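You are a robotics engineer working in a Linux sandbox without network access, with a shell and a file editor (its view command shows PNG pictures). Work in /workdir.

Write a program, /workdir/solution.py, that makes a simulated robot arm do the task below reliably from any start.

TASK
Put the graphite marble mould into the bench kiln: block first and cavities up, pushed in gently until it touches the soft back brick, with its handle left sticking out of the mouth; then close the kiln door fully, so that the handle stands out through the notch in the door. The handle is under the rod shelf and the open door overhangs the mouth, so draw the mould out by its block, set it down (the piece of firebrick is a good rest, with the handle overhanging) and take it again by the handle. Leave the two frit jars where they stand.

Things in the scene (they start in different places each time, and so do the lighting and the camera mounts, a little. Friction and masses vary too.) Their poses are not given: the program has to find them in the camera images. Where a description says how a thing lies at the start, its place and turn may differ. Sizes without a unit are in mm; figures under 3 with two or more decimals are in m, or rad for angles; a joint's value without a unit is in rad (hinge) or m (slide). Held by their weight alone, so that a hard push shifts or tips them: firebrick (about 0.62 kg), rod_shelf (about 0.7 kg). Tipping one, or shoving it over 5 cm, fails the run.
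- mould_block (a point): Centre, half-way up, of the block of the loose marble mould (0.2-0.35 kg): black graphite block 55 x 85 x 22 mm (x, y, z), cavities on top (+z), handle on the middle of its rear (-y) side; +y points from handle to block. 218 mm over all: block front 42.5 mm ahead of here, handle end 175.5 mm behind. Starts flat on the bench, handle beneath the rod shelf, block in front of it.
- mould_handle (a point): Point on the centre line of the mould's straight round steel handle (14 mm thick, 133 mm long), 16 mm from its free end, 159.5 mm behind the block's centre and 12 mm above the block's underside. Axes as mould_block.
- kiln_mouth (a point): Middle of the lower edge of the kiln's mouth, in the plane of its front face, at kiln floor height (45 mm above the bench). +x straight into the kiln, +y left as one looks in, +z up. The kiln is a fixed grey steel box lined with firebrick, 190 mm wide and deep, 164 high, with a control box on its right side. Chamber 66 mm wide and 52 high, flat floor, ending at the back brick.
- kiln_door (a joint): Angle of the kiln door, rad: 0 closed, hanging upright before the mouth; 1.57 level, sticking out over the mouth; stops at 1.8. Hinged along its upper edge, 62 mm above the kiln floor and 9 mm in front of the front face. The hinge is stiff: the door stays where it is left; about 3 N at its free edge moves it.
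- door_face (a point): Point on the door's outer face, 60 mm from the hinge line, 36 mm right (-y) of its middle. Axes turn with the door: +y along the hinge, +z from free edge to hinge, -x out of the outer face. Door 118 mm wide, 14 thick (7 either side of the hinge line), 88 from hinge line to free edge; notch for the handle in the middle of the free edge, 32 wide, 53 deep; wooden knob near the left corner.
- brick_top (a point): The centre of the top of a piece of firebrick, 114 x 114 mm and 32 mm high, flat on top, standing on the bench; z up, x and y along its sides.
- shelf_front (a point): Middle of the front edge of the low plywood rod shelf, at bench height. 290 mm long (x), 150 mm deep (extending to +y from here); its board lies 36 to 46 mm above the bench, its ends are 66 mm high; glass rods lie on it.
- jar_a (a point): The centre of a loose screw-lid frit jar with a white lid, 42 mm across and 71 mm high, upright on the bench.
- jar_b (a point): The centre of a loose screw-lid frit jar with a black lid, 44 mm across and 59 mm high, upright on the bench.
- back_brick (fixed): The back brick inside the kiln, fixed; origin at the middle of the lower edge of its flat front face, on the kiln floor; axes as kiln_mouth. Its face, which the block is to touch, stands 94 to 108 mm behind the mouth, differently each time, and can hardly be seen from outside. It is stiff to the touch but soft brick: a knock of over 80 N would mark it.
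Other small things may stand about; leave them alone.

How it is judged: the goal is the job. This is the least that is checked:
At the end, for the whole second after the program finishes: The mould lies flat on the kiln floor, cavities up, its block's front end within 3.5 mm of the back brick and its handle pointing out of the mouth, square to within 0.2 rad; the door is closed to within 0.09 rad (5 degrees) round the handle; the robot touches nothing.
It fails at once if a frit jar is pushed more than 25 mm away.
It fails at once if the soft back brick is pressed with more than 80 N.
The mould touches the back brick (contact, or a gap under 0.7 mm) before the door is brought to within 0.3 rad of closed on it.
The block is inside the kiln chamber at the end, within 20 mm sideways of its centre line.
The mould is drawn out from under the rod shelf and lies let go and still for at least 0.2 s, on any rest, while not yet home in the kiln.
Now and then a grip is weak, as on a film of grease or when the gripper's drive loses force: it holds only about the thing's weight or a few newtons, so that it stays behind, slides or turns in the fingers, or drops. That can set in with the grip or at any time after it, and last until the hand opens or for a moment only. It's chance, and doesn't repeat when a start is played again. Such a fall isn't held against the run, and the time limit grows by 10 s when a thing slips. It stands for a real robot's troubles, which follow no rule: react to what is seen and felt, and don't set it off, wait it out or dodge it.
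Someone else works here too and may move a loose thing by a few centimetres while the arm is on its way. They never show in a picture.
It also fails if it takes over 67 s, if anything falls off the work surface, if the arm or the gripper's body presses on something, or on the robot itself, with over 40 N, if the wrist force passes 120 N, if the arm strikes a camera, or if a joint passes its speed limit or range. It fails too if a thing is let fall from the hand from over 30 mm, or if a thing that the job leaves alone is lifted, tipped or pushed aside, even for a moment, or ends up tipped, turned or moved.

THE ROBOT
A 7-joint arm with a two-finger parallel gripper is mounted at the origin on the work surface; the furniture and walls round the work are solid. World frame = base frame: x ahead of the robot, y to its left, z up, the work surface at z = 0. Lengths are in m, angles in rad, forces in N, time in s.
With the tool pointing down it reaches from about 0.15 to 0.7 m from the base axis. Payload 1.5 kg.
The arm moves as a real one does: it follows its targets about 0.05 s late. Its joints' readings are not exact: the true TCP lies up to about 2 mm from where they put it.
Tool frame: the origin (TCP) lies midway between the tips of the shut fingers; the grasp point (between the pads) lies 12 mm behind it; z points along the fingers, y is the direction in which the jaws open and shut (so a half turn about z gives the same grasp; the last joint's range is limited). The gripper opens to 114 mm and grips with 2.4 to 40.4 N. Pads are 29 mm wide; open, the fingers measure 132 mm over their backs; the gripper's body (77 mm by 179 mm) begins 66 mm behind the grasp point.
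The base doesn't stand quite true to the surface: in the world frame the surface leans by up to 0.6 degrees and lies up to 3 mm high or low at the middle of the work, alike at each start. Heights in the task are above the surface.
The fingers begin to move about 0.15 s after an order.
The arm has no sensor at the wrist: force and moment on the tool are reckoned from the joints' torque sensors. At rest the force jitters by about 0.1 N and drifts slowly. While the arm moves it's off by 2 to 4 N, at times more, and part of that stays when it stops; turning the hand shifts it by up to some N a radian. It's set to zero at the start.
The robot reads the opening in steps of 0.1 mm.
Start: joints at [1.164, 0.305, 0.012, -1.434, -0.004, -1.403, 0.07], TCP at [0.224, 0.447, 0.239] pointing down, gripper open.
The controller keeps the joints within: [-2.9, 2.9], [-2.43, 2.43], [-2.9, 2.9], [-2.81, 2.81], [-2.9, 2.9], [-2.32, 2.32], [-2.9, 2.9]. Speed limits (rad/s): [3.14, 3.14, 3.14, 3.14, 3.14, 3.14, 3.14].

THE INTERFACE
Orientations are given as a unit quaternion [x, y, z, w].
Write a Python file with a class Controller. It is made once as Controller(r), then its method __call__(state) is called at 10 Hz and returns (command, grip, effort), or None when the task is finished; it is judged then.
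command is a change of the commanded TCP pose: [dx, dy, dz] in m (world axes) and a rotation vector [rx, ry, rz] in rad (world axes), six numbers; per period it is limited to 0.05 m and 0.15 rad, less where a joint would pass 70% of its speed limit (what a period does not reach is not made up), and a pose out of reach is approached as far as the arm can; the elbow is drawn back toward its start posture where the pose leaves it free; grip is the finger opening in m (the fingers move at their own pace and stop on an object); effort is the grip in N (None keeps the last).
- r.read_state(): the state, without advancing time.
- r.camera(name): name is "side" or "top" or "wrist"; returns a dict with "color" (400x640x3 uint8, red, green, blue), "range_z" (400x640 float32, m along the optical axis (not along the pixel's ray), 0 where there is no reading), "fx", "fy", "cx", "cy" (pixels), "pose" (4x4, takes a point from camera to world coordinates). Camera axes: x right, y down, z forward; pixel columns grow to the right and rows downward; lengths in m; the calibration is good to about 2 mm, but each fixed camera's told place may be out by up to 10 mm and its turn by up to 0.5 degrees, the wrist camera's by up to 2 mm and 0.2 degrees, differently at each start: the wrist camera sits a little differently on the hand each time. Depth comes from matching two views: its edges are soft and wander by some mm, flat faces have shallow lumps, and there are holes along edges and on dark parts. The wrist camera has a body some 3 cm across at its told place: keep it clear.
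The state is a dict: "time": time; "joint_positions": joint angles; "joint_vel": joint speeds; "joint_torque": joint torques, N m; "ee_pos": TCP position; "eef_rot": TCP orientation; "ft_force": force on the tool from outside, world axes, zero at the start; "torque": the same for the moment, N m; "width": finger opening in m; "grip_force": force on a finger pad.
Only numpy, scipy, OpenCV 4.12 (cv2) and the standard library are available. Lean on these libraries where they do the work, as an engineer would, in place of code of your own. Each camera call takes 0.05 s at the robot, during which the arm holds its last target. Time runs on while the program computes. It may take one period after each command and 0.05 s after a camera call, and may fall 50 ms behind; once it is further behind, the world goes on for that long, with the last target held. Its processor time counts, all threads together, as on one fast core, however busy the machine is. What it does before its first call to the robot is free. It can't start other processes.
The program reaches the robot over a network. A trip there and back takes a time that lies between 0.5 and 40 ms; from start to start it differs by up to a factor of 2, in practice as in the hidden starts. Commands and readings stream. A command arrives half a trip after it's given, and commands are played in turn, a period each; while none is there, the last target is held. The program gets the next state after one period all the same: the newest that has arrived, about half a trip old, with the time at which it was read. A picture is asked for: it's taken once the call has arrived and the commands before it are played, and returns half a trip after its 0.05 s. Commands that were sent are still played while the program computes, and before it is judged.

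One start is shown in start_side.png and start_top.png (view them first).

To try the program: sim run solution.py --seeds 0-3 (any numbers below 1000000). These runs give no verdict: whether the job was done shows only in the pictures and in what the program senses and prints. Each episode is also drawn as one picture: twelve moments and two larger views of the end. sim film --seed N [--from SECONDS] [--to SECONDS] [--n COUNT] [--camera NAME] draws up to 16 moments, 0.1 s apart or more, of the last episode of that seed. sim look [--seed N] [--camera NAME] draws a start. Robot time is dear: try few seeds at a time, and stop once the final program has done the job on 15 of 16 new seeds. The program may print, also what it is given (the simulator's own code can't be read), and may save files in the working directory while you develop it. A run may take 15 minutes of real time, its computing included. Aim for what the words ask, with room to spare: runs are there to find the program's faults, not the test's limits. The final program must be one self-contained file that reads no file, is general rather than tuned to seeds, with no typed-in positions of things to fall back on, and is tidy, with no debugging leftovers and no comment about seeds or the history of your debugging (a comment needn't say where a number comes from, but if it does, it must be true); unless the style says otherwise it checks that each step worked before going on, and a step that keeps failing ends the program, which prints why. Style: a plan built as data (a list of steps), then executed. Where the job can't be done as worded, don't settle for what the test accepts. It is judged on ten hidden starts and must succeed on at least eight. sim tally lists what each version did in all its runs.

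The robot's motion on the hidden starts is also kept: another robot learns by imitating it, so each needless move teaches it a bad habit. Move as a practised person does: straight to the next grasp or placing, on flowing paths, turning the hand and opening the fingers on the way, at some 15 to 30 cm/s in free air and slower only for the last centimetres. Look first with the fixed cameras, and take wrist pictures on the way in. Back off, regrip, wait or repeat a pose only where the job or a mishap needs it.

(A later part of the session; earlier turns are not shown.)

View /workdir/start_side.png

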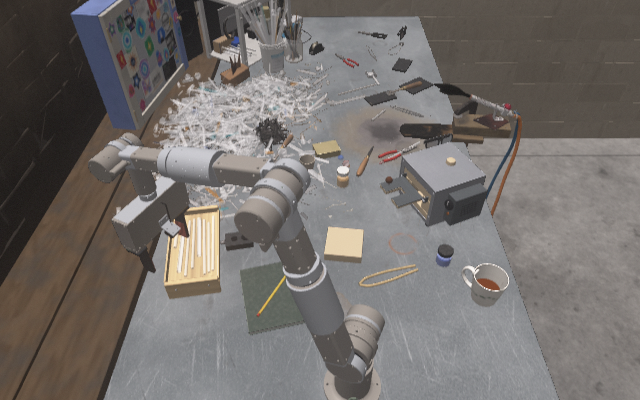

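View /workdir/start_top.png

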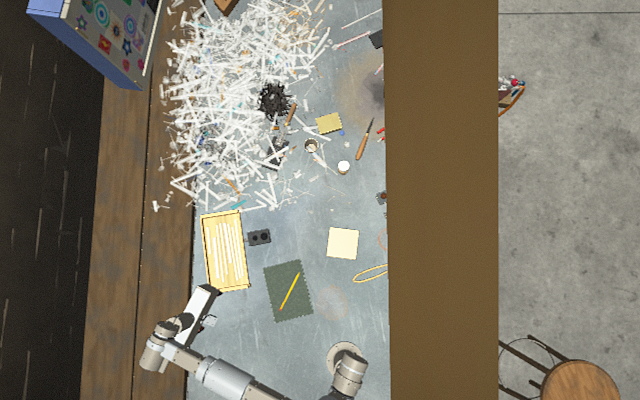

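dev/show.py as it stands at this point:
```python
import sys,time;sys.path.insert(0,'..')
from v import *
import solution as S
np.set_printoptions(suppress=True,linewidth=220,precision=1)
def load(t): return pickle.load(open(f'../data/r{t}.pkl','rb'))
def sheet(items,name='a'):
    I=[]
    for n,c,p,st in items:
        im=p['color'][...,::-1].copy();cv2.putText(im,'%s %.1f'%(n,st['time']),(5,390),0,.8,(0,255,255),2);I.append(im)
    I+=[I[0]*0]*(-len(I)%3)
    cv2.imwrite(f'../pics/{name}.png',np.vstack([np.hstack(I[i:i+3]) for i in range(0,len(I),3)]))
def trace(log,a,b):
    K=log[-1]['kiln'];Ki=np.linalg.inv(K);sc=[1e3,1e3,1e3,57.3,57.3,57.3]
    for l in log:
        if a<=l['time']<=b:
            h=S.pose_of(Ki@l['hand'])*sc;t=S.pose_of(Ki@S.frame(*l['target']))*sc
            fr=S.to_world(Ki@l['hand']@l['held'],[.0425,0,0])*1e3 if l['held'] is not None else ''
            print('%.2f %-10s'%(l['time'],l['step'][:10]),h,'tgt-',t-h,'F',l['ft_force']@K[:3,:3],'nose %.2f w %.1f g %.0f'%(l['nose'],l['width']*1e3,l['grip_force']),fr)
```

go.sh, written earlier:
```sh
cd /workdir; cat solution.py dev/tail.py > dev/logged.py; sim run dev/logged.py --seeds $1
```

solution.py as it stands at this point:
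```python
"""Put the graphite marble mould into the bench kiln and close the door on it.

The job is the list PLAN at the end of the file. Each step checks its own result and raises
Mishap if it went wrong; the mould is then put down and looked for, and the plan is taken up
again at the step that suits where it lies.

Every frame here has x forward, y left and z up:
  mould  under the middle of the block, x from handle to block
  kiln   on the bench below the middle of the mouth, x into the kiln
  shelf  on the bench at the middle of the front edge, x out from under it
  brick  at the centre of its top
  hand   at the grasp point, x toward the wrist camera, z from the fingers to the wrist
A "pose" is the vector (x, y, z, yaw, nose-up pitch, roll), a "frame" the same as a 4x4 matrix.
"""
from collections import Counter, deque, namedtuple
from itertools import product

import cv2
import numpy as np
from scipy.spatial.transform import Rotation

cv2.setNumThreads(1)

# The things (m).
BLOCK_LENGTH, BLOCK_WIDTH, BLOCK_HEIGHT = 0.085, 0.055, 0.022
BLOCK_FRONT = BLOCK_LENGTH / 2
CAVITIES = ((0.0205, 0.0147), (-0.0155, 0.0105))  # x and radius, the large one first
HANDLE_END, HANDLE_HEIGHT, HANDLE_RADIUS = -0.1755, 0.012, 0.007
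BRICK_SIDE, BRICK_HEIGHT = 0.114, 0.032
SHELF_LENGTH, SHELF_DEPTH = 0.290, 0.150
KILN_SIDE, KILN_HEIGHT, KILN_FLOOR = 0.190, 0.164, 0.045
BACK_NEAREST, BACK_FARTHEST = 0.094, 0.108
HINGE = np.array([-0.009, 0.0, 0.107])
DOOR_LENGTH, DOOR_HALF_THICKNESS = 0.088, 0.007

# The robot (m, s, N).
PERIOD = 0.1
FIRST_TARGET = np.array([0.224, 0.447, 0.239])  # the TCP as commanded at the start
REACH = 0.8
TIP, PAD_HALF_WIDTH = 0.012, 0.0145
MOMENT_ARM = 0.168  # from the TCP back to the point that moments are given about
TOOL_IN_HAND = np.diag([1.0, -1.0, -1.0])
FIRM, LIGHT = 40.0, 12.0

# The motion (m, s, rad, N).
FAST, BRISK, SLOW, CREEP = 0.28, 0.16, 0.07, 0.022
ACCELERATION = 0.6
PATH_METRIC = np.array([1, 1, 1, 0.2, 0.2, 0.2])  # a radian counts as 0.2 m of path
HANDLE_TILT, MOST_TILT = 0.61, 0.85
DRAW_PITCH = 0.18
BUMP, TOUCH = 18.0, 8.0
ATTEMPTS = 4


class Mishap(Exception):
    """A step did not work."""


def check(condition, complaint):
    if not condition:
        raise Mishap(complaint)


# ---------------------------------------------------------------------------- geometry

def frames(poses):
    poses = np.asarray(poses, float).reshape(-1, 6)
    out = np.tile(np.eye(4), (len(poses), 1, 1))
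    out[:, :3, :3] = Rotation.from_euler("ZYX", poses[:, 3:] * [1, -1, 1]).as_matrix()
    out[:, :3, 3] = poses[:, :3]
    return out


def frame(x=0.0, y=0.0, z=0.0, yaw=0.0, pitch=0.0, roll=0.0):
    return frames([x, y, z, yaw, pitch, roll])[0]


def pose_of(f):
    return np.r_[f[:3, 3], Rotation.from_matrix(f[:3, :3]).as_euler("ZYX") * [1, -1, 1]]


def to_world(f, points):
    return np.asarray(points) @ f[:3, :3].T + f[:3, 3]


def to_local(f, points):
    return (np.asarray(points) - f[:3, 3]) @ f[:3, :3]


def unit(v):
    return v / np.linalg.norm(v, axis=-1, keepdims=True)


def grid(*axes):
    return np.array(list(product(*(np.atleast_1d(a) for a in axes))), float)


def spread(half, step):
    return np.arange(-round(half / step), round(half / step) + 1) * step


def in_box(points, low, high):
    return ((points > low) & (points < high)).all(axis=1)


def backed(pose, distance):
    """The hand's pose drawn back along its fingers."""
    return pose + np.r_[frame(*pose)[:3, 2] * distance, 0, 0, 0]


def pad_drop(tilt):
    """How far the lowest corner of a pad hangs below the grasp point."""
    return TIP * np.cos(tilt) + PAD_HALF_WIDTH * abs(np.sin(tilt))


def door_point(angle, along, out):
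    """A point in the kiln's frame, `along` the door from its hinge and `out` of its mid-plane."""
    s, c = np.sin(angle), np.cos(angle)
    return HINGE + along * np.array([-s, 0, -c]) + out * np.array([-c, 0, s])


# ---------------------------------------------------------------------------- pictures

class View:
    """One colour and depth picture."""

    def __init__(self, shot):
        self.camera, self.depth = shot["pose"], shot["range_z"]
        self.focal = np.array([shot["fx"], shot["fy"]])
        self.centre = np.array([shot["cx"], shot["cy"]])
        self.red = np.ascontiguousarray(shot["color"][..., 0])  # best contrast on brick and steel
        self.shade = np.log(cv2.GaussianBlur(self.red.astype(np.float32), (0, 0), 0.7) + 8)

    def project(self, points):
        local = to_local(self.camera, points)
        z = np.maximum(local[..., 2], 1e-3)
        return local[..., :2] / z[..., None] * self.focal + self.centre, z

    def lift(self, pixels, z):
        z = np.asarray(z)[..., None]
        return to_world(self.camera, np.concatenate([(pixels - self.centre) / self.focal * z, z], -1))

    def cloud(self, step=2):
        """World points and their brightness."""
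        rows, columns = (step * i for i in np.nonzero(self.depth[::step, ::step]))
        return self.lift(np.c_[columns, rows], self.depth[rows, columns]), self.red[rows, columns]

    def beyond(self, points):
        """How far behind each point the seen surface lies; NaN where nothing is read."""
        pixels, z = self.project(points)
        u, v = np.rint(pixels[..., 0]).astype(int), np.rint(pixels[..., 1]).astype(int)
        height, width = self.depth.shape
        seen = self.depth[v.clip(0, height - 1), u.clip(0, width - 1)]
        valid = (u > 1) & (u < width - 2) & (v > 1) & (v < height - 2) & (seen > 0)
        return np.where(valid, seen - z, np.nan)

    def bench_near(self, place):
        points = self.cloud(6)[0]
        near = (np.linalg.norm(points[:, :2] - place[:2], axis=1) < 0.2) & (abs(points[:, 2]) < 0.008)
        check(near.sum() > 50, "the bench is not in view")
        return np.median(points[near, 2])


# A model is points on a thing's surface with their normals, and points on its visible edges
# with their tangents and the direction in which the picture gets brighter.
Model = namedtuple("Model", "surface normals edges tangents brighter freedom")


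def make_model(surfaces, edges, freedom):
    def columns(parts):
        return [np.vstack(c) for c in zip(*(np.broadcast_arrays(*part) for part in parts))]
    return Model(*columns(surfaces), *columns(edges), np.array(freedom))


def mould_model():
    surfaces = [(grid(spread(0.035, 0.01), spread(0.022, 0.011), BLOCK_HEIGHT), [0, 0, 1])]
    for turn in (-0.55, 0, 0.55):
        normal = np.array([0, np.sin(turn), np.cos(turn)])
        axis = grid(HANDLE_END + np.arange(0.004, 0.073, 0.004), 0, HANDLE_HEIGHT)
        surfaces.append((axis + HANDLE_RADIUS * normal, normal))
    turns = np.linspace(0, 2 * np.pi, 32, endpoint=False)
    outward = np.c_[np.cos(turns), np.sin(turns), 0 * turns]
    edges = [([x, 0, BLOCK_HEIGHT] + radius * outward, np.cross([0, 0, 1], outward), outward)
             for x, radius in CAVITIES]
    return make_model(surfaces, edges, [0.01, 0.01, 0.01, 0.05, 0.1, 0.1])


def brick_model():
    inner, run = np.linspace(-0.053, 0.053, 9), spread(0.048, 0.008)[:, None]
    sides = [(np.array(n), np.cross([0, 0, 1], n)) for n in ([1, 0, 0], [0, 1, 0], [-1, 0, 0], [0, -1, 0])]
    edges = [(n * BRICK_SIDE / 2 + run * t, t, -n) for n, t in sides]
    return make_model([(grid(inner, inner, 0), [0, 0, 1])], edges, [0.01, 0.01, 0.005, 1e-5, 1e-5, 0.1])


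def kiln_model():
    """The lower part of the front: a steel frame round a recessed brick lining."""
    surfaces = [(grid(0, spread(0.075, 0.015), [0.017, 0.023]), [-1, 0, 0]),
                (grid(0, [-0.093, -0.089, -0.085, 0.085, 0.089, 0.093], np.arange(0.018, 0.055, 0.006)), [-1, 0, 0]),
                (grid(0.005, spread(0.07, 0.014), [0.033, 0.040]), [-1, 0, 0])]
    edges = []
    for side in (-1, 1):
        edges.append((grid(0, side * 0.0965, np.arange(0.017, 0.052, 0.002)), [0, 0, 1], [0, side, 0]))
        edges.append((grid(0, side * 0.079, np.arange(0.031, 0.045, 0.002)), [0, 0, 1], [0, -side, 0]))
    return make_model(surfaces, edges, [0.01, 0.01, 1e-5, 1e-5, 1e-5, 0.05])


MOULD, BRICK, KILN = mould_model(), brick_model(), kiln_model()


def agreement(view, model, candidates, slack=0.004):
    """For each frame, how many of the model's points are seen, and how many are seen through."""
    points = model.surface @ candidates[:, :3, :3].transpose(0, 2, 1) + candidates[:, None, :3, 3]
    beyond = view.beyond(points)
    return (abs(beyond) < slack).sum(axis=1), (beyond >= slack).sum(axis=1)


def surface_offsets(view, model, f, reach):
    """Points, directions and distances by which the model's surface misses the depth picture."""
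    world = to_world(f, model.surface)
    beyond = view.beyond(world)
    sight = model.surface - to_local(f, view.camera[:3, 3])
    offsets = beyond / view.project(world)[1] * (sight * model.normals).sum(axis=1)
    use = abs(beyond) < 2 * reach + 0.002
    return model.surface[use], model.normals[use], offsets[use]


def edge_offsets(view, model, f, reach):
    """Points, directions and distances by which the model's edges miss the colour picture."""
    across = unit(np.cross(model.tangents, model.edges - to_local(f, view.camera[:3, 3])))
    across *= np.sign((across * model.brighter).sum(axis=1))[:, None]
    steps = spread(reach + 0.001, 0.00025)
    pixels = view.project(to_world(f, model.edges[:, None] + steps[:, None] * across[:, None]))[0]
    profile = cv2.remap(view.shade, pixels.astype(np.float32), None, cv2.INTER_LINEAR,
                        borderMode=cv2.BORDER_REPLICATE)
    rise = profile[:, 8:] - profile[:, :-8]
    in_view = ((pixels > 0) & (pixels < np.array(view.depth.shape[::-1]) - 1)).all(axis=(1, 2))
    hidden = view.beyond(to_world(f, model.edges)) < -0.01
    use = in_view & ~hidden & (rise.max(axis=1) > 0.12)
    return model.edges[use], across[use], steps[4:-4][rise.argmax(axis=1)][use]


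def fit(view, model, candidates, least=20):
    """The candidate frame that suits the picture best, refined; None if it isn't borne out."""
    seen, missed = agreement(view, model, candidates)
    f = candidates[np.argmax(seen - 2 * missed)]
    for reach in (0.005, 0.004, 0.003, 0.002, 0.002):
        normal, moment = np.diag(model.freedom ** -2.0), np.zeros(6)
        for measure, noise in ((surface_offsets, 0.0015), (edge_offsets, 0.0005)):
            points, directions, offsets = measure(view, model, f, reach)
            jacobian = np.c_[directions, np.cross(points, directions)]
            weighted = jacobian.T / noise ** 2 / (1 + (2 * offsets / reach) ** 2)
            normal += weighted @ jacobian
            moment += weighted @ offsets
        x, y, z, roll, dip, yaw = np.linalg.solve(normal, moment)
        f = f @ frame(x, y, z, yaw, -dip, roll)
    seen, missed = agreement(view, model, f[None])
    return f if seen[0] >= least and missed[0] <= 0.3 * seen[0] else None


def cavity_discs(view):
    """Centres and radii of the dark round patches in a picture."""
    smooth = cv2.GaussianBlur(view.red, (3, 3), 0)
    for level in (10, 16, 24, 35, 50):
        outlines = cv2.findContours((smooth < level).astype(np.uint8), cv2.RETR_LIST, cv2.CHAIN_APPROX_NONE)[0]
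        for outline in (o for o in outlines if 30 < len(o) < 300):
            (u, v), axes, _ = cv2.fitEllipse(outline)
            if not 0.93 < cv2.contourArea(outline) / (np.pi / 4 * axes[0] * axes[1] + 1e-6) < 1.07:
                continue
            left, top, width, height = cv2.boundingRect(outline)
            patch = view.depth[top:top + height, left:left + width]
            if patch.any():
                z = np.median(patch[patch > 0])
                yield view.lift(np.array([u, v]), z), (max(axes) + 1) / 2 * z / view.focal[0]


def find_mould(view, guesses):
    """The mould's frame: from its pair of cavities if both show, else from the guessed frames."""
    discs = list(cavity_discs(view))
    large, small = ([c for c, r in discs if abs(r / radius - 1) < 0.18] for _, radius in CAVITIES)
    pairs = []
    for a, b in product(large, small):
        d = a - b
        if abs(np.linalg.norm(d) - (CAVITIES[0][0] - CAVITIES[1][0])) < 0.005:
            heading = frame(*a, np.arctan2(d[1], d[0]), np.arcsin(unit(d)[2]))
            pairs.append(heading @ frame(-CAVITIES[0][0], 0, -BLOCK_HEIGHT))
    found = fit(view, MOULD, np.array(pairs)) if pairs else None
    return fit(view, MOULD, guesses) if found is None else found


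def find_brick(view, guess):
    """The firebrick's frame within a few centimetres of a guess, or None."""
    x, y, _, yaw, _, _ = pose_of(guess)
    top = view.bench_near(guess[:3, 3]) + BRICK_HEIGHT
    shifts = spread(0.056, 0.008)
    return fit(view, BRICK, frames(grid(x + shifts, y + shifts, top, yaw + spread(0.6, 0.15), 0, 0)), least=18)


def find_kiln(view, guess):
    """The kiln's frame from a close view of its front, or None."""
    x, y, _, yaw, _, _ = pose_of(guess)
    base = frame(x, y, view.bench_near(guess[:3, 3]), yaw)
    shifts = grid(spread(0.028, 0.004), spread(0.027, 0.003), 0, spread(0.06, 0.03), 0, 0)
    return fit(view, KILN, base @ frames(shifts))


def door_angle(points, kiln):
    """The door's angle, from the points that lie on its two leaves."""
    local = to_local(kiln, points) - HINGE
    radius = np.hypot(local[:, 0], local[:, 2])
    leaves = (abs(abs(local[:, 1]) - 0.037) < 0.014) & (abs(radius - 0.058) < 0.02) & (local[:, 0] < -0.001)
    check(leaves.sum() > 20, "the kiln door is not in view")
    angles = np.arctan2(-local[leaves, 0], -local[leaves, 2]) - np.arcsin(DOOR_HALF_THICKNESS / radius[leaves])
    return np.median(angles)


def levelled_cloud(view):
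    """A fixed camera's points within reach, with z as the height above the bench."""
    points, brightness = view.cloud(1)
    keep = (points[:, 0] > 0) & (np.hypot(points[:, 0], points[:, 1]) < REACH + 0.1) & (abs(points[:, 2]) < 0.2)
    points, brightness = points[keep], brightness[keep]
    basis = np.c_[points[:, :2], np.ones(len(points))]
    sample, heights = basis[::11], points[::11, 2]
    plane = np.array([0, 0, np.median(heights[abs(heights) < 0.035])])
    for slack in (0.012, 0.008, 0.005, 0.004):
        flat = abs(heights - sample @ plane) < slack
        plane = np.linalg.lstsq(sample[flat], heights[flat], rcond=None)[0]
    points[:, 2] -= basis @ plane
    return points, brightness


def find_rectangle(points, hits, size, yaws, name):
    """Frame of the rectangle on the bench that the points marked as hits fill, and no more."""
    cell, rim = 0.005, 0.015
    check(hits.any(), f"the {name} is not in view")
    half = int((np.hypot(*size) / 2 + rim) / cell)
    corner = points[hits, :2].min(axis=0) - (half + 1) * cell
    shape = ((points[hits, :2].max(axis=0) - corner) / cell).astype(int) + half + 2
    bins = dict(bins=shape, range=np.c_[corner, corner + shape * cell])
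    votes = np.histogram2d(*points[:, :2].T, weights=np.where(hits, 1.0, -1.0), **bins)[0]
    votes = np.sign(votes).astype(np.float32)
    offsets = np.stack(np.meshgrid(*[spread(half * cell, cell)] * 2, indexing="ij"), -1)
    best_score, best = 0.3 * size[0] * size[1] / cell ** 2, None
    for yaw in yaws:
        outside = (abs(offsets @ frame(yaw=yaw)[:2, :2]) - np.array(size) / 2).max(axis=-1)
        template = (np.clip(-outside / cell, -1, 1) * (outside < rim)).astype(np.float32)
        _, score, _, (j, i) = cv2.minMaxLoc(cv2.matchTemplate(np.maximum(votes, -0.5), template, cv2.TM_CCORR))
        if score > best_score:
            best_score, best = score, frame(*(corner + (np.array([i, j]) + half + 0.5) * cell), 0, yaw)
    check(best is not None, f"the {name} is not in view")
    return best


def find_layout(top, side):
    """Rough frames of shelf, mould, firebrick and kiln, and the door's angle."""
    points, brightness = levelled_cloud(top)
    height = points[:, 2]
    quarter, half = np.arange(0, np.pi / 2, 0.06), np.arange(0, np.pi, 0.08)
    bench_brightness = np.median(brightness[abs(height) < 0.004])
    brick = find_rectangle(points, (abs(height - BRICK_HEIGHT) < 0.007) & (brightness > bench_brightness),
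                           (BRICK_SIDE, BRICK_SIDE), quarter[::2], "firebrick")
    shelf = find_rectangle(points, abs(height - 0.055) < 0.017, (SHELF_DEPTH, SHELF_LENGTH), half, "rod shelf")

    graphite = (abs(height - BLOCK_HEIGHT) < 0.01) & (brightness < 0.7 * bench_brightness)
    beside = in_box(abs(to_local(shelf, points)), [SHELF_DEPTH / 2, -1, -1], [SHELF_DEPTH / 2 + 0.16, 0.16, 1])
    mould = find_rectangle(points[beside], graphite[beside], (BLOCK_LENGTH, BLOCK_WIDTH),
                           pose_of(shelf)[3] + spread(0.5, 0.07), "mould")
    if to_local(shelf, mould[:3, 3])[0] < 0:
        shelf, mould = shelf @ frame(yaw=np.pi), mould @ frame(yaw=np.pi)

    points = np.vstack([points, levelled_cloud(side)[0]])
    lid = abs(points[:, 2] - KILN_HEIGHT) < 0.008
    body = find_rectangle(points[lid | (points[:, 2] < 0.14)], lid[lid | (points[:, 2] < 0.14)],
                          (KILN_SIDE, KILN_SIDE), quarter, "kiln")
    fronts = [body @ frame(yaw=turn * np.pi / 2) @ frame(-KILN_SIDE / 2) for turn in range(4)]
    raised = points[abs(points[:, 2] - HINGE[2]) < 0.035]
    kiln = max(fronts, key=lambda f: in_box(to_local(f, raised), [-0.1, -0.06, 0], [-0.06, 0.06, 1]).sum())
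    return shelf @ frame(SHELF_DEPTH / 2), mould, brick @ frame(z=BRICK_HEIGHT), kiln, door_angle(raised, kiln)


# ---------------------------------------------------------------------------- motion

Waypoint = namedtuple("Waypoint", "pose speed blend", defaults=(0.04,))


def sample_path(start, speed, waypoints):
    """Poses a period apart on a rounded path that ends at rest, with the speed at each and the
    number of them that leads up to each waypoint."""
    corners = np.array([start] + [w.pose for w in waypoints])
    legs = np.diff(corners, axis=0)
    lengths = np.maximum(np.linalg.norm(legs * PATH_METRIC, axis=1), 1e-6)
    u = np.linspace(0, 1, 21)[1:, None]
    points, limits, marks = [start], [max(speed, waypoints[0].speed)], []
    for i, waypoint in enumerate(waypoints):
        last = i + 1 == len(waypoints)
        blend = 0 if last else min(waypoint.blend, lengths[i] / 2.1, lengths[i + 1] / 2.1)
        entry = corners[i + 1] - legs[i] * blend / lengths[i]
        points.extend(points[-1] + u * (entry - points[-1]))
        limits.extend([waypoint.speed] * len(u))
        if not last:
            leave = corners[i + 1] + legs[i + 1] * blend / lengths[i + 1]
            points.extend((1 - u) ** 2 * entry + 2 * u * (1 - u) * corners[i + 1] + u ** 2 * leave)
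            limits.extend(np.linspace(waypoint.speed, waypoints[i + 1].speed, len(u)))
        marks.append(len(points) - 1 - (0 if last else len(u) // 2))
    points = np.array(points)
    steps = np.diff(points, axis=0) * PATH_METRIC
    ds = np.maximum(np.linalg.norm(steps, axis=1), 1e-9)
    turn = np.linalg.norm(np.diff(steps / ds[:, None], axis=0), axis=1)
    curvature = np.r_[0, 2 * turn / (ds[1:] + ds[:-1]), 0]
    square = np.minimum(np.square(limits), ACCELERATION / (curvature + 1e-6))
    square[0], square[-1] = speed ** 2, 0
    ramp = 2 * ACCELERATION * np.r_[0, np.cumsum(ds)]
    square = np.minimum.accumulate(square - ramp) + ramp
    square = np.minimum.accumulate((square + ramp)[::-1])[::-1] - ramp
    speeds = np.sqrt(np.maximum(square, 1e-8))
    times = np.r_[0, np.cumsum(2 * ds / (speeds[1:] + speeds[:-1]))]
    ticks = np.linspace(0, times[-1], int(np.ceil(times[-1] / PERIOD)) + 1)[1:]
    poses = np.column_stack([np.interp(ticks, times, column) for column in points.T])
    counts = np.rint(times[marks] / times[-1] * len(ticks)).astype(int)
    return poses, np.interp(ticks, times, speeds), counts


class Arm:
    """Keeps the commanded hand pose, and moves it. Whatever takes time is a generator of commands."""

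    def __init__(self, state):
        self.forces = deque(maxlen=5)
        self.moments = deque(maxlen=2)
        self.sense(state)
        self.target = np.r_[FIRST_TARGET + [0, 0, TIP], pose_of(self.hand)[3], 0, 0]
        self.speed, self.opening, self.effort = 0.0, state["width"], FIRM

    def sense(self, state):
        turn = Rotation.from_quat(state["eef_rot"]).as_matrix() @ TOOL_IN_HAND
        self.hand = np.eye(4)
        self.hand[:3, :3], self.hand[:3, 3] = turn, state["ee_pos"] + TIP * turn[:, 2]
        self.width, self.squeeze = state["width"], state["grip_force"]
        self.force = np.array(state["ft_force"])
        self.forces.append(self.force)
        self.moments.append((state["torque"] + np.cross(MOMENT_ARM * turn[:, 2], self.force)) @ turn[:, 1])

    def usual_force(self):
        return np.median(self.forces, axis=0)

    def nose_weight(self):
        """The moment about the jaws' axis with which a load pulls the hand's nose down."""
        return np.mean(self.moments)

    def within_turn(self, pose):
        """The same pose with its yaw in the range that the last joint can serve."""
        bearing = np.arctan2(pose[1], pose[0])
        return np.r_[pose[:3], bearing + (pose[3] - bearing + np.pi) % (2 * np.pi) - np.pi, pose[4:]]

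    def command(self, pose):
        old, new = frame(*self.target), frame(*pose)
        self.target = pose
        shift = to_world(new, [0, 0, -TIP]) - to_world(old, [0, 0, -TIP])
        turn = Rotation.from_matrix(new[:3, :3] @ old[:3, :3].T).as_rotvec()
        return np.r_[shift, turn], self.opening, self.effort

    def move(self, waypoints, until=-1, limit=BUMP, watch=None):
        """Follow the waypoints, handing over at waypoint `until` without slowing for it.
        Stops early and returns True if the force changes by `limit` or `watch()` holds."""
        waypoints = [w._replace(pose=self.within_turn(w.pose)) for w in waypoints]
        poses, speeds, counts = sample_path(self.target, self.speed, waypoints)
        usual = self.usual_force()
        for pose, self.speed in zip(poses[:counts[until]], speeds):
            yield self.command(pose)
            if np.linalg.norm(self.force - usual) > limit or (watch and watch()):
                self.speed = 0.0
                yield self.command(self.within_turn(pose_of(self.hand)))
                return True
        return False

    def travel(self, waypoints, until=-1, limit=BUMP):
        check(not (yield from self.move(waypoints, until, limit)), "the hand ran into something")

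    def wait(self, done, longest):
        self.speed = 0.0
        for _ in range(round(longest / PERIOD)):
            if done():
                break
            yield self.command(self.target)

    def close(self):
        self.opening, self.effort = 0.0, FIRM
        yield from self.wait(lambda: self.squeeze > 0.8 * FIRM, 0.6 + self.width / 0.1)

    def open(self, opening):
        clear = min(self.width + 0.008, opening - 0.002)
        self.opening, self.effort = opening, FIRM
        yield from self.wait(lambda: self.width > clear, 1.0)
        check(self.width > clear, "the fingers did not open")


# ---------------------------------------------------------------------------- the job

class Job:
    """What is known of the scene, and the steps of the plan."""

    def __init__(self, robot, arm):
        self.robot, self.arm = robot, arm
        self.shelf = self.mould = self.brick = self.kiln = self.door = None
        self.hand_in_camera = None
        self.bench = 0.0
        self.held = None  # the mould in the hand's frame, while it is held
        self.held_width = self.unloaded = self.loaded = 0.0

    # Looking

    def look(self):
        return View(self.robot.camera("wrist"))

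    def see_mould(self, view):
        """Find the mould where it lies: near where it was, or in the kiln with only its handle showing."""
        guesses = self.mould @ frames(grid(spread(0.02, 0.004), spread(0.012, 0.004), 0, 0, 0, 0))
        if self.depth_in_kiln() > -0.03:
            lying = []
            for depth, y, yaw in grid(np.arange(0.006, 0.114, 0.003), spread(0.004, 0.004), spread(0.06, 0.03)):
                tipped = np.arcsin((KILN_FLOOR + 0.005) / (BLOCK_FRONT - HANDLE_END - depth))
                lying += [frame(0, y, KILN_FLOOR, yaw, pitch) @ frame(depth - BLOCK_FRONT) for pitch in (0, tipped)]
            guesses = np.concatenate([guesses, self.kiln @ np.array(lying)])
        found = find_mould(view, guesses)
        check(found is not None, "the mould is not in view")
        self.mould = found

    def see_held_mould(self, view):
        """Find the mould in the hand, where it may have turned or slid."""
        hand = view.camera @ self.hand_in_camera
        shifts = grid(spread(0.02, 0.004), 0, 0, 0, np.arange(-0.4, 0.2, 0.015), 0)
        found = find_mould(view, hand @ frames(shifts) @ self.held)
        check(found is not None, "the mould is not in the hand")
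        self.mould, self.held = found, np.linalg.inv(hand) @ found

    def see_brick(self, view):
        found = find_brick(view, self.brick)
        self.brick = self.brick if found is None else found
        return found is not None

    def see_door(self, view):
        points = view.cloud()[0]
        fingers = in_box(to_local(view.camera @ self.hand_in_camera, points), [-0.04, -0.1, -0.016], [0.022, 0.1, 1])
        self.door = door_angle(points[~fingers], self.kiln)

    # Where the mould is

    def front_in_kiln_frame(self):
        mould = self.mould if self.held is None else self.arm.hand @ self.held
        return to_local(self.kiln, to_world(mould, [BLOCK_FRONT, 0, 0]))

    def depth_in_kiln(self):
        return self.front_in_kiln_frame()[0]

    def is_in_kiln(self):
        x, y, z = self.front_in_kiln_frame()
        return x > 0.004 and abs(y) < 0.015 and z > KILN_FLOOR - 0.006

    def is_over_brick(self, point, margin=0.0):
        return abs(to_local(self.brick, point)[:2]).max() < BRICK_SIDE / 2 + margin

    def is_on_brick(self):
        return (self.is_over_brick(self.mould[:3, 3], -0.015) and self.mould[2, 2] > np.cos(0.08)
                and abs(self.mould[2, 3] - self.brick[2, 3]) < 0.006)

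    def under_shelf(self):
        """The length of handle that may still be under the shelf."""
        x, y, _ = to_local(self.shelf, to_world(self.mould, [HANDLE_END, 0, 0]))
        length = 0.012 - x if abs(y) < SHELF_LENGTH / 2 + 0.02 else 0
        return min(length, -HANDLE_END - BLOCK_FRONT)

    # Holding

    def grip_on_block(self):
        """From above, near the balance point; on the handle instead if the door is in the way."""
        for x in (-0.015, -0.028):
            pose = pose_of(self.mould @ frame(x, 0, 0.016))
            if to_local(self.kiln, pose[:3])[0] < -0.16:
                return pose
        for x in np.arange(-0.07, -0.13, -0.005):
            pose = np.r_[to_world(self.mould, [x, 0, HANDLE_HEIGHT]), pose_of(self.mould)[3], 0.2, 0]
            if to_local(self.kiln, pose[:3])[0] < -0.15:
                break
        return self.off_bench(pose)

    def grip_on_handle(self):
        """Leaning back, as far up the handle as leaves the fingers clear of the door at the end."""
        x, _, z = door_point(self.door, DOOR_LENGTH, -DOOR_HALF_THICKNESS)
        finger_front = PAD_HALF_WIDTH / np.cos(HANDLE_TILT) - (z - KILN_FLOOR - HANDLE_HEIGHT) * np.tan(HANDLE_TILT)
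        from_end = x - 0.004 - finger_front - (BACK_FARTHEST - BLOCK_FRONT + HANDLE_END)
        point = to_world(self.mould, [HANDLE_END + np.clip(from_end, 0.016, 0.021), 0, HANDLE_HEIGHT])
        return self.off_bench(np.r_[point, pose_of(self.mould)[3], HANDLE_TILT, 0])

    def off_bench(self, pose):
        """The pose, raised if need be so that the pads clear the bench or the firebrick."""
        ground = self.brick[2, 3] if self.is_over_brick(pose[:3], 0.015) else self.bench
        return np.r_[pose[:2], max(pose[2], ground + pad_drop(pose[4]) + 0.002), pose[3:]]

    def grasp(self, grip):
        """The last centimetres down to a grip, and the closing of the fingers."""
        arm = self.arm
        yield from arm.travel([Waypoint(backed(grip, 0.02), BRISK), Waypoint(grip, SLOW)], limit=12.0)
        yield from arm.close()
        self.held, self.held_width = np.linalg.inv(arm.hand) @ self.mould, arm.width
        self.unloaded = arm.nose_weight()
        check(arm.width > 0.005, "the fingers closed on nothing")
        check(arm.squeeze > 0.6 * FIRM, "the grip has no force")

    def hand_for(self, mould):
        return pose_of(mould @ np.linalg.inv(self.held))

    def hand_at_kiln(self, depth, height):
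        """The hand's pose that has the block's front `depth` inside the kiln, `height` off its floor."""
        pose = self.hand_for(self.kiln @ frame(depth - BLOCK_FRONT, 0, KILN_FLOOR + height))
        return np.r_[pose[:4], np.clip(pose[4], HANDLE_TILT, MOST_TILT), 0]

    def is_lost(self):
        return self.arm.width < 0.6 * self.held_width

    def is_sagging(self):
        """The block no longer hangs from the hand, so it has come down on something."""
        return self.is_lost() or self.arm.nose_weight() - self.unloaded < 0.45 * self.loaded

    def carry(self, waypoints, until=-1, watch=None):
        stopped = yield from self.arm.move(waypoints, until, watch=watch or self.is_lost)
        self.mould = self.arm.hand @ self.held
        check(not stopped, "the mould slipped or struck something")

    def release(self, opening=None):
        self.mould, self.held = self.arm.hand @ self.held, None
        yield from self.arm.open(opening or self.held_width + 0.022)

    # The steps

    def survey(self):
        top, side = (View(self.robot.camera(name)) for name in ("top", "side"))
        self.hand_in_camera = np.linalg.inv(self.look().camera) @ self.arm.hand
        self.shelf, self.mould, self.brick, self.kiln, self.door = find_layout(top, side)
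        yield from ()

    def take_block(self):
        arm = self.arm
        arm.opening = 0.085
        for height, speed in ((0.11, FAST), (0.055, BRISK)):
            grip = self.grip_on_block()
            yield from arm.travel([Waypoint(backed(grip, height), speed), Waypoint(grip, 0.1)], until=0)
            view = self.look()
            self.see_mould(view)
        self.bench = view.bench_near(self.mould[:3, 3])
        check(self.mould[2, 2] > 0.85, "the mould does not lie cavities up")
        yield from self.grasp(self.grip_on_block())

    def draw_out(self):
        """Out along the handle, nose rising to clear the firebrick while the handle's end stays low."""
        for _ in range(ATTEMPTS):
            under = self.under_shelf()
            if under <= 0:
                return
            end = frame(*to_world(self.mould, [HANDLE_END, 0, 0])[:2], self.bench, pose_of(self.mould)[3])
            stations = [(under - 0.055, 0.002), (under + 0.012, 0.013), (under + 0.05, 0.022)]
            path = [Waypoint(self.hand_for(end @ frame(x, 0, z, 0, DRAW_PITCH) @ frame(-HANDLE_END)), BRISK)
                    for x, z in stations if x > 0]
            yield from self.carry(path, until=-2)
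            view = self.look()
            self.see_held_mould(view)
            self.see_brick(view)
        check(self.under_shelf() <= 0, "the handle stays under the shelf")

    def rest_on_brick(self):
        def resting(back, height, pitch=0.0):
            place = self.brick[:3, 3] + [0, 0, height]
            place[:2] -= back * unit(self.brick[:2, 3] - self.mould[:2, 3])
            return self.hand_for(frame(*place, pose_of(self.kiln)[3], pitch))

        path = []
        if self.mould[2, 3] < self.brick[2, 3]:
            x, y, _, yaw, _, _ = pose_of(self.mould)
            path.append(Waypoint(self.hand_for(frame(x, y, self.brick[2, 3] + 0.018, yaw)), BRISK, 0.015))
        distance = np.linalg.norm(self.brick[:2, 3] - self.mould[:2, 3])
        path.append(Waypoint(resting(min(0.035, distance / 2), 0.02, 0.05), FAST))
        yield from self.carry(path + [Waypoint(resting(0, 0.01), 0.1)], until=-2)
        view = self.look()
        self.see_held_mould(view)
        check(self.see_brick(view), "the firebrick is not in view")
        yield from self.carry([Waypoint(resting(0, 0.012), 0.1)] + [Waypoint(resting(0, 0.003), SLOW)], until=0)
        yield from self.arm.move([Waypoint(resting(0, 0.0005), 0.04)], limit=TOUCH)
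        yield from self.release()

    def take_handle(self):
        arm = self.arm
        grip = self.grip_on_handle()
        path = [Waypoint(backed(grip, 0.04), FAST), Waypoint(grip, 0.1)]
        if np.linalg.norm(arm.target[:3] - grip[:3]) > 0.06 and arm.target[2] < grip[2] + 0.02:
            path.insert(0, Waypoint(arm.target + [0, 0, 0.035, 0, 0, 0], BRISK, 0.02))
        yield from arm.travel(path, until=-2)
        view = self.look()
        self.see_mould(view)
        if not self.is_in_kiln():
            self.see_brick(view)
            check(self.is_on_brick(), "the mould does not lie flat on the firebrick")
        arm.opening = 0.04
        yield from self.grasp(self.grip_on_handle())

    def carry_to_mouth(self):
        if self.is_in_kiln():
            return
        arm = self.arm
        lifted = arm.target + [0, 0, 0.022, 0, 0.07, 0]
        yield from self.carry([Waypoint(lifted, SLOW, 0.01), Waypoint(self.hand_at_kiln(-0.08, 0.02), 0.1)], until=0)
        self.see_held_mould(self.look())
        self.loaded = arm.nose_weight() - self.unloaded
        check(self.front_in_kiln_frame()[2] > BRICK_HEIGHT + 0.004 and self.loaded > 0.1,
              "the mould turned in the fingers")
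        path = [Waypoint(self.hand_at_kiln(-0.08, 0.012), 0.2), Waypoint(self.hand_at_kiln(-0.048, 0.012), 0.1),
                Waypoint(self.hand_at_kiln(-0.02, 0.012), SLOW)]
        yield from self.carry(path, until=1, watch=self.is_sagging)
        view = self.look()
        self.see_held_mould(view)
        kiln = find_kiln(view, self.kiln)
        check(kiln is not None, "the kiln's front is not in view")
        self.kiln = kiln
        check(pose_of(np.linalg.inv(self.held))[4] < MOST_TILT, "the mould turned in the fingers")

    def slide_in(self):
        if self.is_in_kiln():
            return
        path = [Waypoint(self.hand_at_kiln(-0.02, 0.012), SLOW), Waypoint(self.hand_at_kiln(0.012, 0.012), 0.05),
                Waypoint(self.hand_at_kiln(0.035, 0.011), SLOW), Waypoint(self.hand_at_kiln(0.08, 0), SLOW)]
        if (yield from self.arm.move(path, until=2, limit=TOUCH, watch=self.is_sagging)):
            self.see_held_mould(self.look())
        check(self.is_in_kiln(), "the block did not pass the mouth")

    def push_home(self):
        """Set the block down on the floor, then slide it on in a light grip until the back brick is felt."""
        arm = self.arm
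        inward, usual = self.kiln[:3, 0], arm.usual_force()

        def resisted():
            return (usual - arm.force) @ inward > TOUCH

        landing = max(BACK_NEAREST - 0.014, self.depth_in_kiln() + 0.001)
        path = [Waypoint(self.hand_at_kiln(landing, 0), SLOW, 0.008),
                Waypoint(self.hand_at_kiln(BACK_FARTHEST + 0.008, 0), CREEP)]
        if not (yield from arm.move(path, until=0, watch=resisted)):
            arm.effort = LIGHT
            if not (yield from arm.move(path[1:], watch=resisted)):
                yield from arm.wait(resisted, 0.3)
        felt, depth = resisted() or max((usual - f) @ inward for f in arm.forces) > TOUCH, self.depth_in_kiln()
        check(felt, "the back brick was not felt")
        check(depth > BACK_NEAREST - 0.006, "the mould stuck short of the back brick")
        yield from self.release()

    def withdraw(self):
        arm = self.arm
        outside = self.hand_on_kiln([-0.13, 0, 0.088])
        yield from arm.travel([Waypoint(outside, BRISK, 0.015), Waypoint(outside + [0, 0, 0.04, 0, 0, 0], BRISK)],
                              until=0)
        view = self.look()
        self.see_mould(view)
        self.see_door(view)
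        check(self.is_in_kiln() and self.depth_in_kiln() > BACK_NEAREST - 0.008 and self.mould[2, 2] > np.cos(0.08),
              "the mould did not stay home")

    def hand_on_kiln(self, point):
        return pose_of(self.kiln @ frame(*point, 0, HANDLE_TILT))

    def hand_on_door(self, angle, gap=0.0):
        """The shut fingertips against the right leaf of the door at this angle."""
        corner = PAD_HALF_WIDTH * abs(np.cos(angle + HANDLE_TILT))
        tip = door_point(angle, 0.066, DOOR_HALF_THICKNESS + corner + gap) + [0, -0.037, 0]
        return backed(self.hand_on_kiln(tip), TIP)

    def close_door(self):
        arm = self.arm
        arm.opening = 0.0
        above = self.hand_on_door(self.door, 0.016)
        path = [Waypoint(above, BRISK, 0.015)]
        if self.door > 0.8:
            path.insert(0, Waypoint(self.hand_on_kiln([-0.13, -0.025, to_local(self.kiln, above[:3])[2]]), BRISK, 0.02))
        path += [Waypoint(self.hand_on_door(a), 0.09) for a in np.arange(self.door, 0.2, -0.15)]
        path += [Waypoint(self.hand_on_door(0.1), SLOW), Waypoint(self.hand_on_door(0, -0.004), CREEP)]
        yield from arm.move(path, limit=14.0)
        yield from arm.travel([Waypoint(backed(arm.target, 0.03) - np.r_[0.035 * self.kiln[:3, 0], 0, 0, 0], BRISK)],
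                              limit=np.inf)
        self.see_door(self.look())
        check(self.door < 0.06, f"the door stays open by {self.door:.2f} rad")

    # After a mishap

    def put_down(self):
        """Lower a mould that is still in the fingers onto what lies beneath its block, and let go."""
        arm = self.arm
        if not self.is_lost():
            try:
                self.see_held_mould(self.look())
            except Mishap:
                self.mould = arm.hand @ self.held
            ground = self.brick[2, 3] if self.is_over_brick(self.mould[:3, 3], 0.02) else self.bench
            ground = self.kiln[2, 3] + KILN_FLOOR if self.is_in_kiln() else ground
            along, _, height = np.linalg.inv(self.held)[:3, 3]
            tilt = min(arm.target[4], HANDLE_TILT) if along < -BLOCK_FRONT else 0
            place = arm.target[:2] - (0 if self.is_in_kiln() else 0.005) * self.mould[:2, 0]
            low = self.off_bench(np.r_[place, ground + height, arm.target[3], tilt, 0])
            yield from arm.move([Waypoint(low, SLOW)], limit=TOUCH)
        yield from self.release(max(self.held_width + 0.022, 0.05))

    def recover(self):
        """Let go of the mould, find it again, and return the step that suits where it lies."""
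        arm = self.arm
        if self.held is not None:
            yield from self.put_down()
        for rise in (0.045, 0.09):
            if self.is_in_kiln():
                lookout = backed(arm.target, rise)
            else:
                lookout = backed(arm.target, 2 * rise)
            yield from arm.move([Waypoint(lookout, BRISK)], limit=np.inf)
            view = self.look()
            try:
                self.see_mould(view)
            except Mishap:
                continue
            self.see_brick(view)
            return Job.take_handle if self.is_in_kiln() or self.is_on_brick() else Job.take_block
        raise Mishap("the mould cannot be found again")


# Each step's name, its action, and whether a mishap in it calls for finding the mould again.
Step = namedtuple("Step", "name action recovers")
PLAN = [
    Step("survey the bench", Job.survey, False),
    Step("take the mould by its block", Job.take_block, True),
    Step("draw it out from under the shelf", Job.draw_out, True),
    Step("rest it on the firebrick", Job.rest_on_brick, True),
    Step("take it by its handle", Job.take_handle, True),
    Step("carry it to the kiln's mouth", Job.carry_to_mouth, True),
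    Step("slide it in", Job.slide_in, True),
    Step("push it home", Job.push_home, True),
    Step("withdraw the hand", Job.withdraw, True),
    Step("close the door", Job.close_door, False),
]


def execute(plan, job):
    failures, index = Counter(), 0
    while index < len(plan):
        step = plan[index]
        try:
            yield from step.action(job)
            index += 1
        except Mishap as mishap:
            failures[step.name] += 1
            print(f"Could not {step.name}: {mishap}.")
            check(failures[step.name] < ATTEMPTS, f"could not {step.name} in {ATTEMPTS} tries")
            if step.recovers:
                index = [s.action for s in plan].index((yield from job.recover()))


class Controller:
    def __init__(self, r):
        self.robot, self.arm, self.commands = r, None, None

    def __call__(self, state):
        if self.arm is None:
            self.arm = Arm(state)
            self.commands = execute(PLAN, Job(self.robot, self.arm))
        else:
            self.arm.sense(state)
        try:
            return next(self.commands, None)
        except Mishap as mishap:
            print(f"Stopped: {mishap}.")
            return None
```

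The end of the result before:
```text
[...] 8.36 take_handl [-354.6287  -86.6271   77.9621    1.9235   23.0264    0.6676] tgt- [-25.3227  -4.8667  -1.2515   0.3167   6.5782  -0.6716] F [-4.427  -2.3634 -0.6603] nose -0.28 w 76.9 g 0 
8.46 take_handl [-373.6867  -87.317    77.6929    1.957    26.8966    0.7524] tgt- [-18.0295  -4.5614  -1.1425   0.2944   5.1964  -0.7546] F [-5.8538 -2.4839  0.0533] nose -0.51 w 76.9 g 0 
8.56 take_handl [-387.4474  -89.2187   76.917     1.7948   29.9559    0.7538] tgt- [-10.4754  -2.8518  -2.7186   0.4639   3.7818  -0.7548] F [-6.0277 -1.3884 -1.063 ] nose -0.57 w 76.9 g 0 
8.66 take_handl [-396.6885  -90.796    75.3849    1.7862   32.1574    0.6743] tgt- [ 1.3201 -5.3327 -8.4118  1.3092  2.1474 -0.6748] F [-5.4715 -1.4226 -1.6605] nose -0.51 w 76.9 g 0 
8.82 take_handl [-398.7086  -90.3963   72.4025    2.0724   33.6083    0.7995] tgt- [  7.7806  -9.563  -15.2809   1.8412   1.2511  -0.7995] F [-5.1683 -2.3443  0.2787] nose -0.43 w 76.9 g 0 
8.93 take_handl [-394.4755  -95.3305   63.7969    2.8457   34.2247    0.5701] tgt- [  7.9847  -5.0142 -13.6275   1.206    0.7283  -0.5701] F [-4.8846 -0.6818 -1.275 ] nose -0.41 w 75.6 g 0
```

```bash
cd /workdir; cat > dev/ed.py <<'E'
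def edit(pairs,f='/workdir/solution.py'):
    s=open(f).read()
    for a,b in pairs:
        assert s.count(a)==1,(s.count(a),a)
        s=s.replace(a,b)
    open(f,'w').write(s)
E
cd dev; python3 - <<'E'
from ed import edit
s=open('../solution.py').read()
def between(a,b): return s[s.index(a):s.index(b)]
edit([
("FIRM, LIGHT = 40.0, 12.0","FIRM, LIGHT = 40.0, 15.0"),
("HANDLE_TILT, MOST_TILT = 0.61, 0.85","HANDLE_TILT, MOST_TILT = 0.70, 0.88"),
("DOOR_LENGTH, DOOR_HALF_THICKNESS = 0.088, 0.007","DOOR_HALF_THICKNESS = 0.007"),
(between("# A model is points","def mould_model"),'''# A model holds points on a thing's surface with their normals; points on its visible edges with
# their tangents and the direction in which the picture gets brighter; points just off the thing,
# where no surface should be seen; and how freely a fit may shift and turn it along each axis.
Model = namedtuple("Model", "surface normals edges tangents brighter empty freedom")


def make_model(surfaces, edges, freedom, empty=()):
    def columns(parts):
        return [np.vstack(c) for c in zip(*(np.broadcast_arrays(*part) for part in parts))]
    return Model(*columns(surfaces), *columns(edges), np.reshape(empty, (-1, 3)), np.array(freedom))


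'''),
("    return make_model(surfaces, edges, [0.01, 0.01, 0.01, 0.05, 0.1, 0.1])",
"""    past_end = grid(HANDLE_END - np.arange(0.002, 0.02, 0.003), spread(0.002, 0.002), HANDLE_HEIGHT + 0.005)
    return make_model(surfaces, edges, [0.01, 0.01, 0.01, 0.05, 0.1, 0.1], past_end)"""),
(between("    surfaces = [(grid(0, spread(0.075","    return make_model(surfaces, edges, [0.01, 0.01, 1e-5"),
'''    steel, lining, posts = 0.004, 0.009, [-0.093, -0.089, -0.085, 0.085, 0.089, 0.093]
    surfaces = [(grid(steel, spread(0.075, 0.015), [0.017, 0.023]), [-1, 0, 0]),
                (grid(steel, posts, np.arange(0.018, 0.055, 0.006)), [-1, 0, 0]),
                (grid(lining, spread(0.07, 0.014), [0.033, 0.040]), [-1, 0, 0])]
    edges = []
    for side in (-1, 1):
        edges.append((grid(steel, side * 0.0965, np.arange(0.017, 0.052, 0.002)), [0, 0, 1], [0, side, 0]))
        edges.append((grid(steel, side * 0.079, np.arange(0.031, 0.045, 0.002)), [0, 0, 1], [0, -side, 0]))
'''),
(between('    """For each frame, how many',"def surface_offsets"),
'''    """For each frame, how many of the model's points the depth picture bears out, and how many it belies."""
    surface, empty = (view.beyond(points @ candidates[:, :3, :3].transpose(0, 2, 1) + candidates[:, None, :3, 3])
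                      for points in (model.surface, model.empty))
    return (abs(surface) < slack).sum(axis=1), (surface >= slack).sum(axis=1) + (abs(empty) < slack).sum(axis=1)


'''),
("counts = np.rint(times[marks] / times[-1] * len(ticks)).astype(int)","counts = np.ceil(times[marks] / times[-1] * len(ticks) - 0.2).astype(int)"),
("        self.opening, self.effort = opening, FIRM\n","        self.opening = opening\n"),
("length = 0.012 - x if","length = 0.016 - x if"),
("frame(x, 0, 0.016))","frame(x, 0, 0.0175))"),
(between('        """Leaning back, as far up',"        return self.off_bench(np.r_[point"),
'''        """Near its end and leaning back, so that the hand stays clear of the open door."""
        point = to_world(self.mould, [HANDLE_END + 0.019, 0, HANDLE_HEIGHT])
'''),
("np.clip(pose[4], HANDLE_TILT, MOST_TILT)","np.clip(pose[4], HANDLE_TILT - 0.04, MOST_TILT)"),
("(under + 0.012, 0.013)","(under + 0.008, 0.013)"),
("""            self.see_brick(view)
        check(self.under_shelf()""","""            self.see_brick(view)
            self.mould = frame(*self.arm.target) @ self.held
        check(self.under_shelf()"""),
("""        yield from self.carry([Waypoint(resting(0, 0.012), 0.1)] + [Waypoint(resting(0, 0.003), SLOW)], until=0)
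        yield from self.arm.move([Waypoint(resting(0, 0.0005), 0.04)], limit=TOUCH)
""","""        down = Waypoint(resting(0, 0.0015), 0.035)
        yield from self.carry([Waypoint(resting(0, 0.012), 0.1), down], until=0)
        yield from self.arm.move([down], limit=TOUCH)
"""),
("[0, 0, 0.022, 0, 0.07, 0]","[0, 0, 0.022, 0, 0.03, 0]"),
(between("        path = [Waypoint(self.hand_at_kiln(-0.08, 0.012), 0.2)","    def push_home"),
'''        path = [Waypoint(self.hand_at_kiln(-0.085, 0.012), 0.2)]
        for depth in (-0.055, -0.04, -0.028):
            path += [Waypoint(self.hand_at_kiln(depth, 0.012), 0.1), Waypoint(self.hand_at_kiln(-0.02, 0.012), SLOW)]
            yield from self.carry(path, until=-2, watch=self.is_sagging)
            view, path = self.look(), []
            kiln = find_kiln(view, self.kiln)
            if kiln is not None:
                break
        check(kiln is not None, "the kiln's front is not in view")
        self.kiln = kiln
        self.see_held_mould(view)
        check(pose_of(np.linalg.inv(self.held))[4] < MOST_TILT, "the mould turned in the fingers")

    def slide_in(self):
        if self.is_in_kiln():
            return
        arm = self.arm
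        path = [Waypoint(self.hand_at_kiln(depth, height), speed) for depth, height, speed in
                ((-0.024, 0.012, SLOW), (-0.008, 0.012, 0.055), (0.035, 0.011, SLOW), (0.08, 0, SLOW))]
        yield from self.carry(path, until=1, watch=self.is_sagging)
        yield from arm.wait(lambda: abs(self.front_in_kiln_frame()[1]) < 0.003, 0.5)
        if (yield from arm.move(path[2:], until=0, limit=TOUCH, watch=self.is_sagging)):
            self.see_held_mould(self.look())
        check(self.is_in_kiln(), "the block did not pass the mouth")

'''),
("""        self.speed = 0.0
        for _ in range(round(longest / PERIOD)):
            if done():
                break
""","""        for _ in range(round(longest / PERIOD)):
            if done():
                break
            self.speed = 0.0
"""),
("""        check(felt, "the back brick was not felt")""","""        check(felt and depth < BACK_FARTHEST + 0.005, "the back brick was not felt")"""),
("""        outside = self.hand_on_kiln([-0.13, 0, 0.088])""","""        pushed_to, outside = self.depth_in_kiln(), self.hand_on_kiln([-0.13, 0, 0.088])"""),
("self.depth_in_kiln() > BACK_NEAREST - 0.008 and","self.depth_in_kiln() > pushed_to - 0.007 and"),
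(between("        path += [Waypoint(self.hand_on_door(0.1), SLOW)","        yield from arm.travel([Waypoint(backed(arm.target, 0.03)"),
'''        shut = Waypoint(self.hand_on_door(0, -0.004), CREEP)
        if not (yield from arm.move(path + [Waypoint(self.hand_on_door(0.1), SLOW), shut], until=-2, limit=15.0)):
            yield from arm.move([shut], limit=5.0)
'''),
("check(self.door < 0.06,","check(self.door < 0.07,"),
])
E
python3 - <<'E'
from show import *
l1,p1=load('564833');K=l1[-1]['kiln']
n,c,p,st=[p for p in p1 if p[0]=='withdraw'][0]
j=S.Job(None,None);j.kiln=K@S.frame(-.004);j.mould=j.kiln@S.frame(.0997-.0425,0,.045);t=time.process_time();j.see_mould(S.View(p));print(j.front_in_kiln_frame()*1e3,S.pose_of(j.mould)*57.3,time.process_time()-t)
E
sh go.sh 0,2,3
```

```text
seed 0: ran (21.57 s, 0.12 s of it while the program computed)
  peaks (forces smoothed over 0.04 s; joint_speed as a share of its limit): {'wrist_N': 10.06, 'joint_speed': 0.44}
  printed:
    079121
      0.0 survey          front [-372.9  -76.8    0. ] ypr [-18.4  -0.    0. ] door 1.653 load 0.00
      4.6 take_block      front [-375.1  -87.9    1. ] ypr [-19.3  -0.7   0.7] door 1.653 load 0.00
      5.7 draw_out        front [-260.4 -129.2   53.7] ypr [-19.3  10.7  -0.8] door 1.653 load 0.00
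      7.4 rest_on_brick   front [-170.  -157.2   35.4] ypr [-0.1 -0.1  0.3] door 1.653 load 0.00
      9.9 take_handle     front [-168.9 -157.1   33.9] ypr [0.1 0.4 0.1] door 1.653 load 0.00
     11.8 carry_to_mouth  front [-49.1   4.2  51.1] ypr [-0.6  0.   0.1] door 1.653 load 0.45
     13.2 slide_in        front [34.9  0.2 54.4] ypr [-0.2 -0.   0.3] door 1.653 load 0.45
     16.0 push_home       front [106.9   2.5  42.3] ypr [ 0.3 -0.5  0.6] door 1.653 load 0.45
     16.6 withdraw        front [102.9  -0.9  42.5] ypr [-1.  -0.5  0.6] door 1.659 load 0.45
     20.2 close_door      front [102.9  -0.9  42.5] ypr [-1.  -0.5  0.6] door 0.017 load 0.45
seed 2: ran (34.21 s, 0.09 s of it while the program computed)
  peaks (forces smoothed over 0.04 s; joint_speed as a share of its limit): {'wrist_N': 11.23, 'joint_speed': 0.39}
  printed:
    Could not carry it to the kiln's mouth: the mould turned in the fingers.
    Could not carry it to the kiln's mouth: the mould slipped or struck something.
    Could not withdraw the hand: the mould is not in view.
    Could not take it by its handle: the mould is not in view.
    Could not take it by its handle: the mould is not in view.
    530514
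      0.0 survey          front [-374.8 -109.9    0. ] ypr [-18.4  -0.    0. ] door 1.520 load 0.00
      4.5 take_block      front [-374.2 -116.     0.5] ypr [-13.9   0.1  -0.6] door 1.520 load 0.00
      5.6 draw_out        front [-252.3 -147.5   51.6] ypr [-14.1   9.9   0.4] door 1.520 load 0.00
      7.1 rest_on_brick   front [-167.8 -136.5   34. ] ypr [-0.  -0.1  0.2] door 1.520 load 0.00
      9.7 take_handle     front [-166.  -136.7   33. ] ypr [-0.2  0.4  0.2] door 1.520 load 0.00
     10.1 carry_to_mouth  front [-168.6 -138.1   50. ] ypr [-0.2  1.  -0. ] door 1.520 load 0.09
     11.8 recover         front [-168.2 -132.9   32.9] ypr [-0.4  0.3  0.2] door 1.520 load 0.09
     13.4 take_handle     front [-168.7 -132.9   33. ] ypr [-0.5  0.4  0.1] door 1.520 load 0.09
     14.3 carry_to_mouth  front [-136.3  -89.9   62.1] ypr [-0.6  1.   0.7] door 1.520 load 0.22
     16.1 recover         front [-154.1  -98.5   33.1] ypr [-0.1  0.3  0.7] door 1.520 load 0.22
     17.7 take_handle     front [-154.1  -98.7   32.9] ypr [-0.2  0.3 -0. ] door 1.520 load 0.22
     19.3 carry_to_mouth  front [-56.5  15.1  52.6] ypr [-2.   0.2  0.1] door 1.520 load 0.21
     20.8 slide_in        front [35.8  0.3 54.3] ypr [ 0.3 -0.   0.3] door 1.520 load 0.21
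     23.2 push_home       front [102.8   1.6  42.6] ypr [ 0.  -0.4  0.8] door 1.520 load 0.21
     23.7 withdraw        front [102.8   1.6  42.6] ypr [ 0.  -0.4  0.8] door 1.520 load 0.21
     24.3 recover         front [98.4  6.1 44.4] ypr [ 1.3  0.1 -0.6] door 1.520 load 0.21
     24.9 take_handle     front [98.4  6.1 44.4] ypr [ 1.3  0.1 -0.6] door 1.520 load 0.21
     25.4 recover         front [103.2  -1.9  39.5] ypr [-1.  -1.3 -0.6] door 1.520 load 0.21
     25.9 take_handle     front [103.2  -1.9  39.5] ypr [-1.  -1.3 -0.6] door 1.520 load 0.21
     26.4 recover         front [97.4 -2.8 41.5] ypr [-1.2 -0.7 -2.3] door 1.520 load 0.21
     28.0 take_handle     front [98.5  0.8 41.7] ypr [-0.1 -0.7 -2.4] door 1.520 load 0.21
     28.0 carry_to_mouth  front [98.5  0.8 41.7] ypr [-0.1 -0.7 -2.4] door 1.520 load 0.21
     28.0 slide_in        front [98.5  0.8 41.7] ypr [-0.1 -0.7 -2.4] door 1.520 load 0.21
     29.0 push_home       front [98.1 -4.7 40.8] ypr [-1.5 -0.4 -2.4] door 1.520 load 0.21
     29.5 withdraw        front [98.1 -6.2 41.6] ypr [-1.8 -0.7 -2.4] door 1.522 load 0.21
     32.8 close_door      front [98.1 -6.2 41.6] ypr [-1.8 -0.7 -2.4] door 0.029 load 0.21
seed 3: ran (20.42 s, 0.13 s of it while the program computed)
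  peaks (forces smoothed over 0.04 s; joint_speed as a share of its limit): {'wrist_N': 15.31, 'joint_speed': 0.59}
  printed:
    011156
      0.0 survey          front [-483.    93.3    0. ] ypr [-14.9  -0.    0. ] door 1.653 load 0.00
      4.5 take_block      front [-489.    95.1    1. ] ypr [-12.7  -0.5  -0.3] door 1.653 load 0.00
      5.5 draw_out        front [-362.2   65.9   52.4] ypr [-12.9  10.6   1. ] door 1.653 load 0.00
      7.5 rest_on_brick   front [-216.1  -81.1   34.7] ypr [-0.   0.   0.3] door 1.653 load 0.00
     10.1 take_handle     front [-214.3  -81.    34.3] ypr [-0.   0.4  0.3] door 1.653 load 0.00
     11.7 carry_to_mouth  front [-42.3   0.8  55.7] ypr [0.8 0.1 0.2] door 1.653 load 0.38
     13.0 slide_in        front [35.1 -0.1 54.6] ypr [-0.3 -0.   0.3] door 1.653 load 0.38
     15.0 push_home       front [96.4  2.  43.2] ypr [ 0.  -0.2  0.5] door 1.653 load 0.38
     15.4 withdraw        front [92.4  3.4 41.3] ypr [ 0.2 -0.9  0.5] door 1.675 load 0.38
     19.0 close_door      front [92.4  3.4 41.3] ypr [ 0.2 -0.9  0.5] door 0.019 load 0.38
seed 0 drawn, picture: /workdir/pics/film_13_0.png
seed 2 drawn, picture: /workdir/pics/film_13_2.png
seed 3 drawn, picture: /workdir/pics/film_13_3.png
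3 run
Traceback (most recent call last):
  File "<stdin>", line 4, in <module>
  File "/workdir/dev/../solution.py", line 526, in see_mould
    check(found is not None, "the mould is not in view")
    ~~~~~^^^^^^^^^^^^^^^^^^^^^^^^^^^^^^^^^^^^^^^^^^^^^^^
  File "/workdir/dev/../solution.py", line 61, in check
    raise Mishap(complaint)
solution.Mishap: the mould is not in view
```

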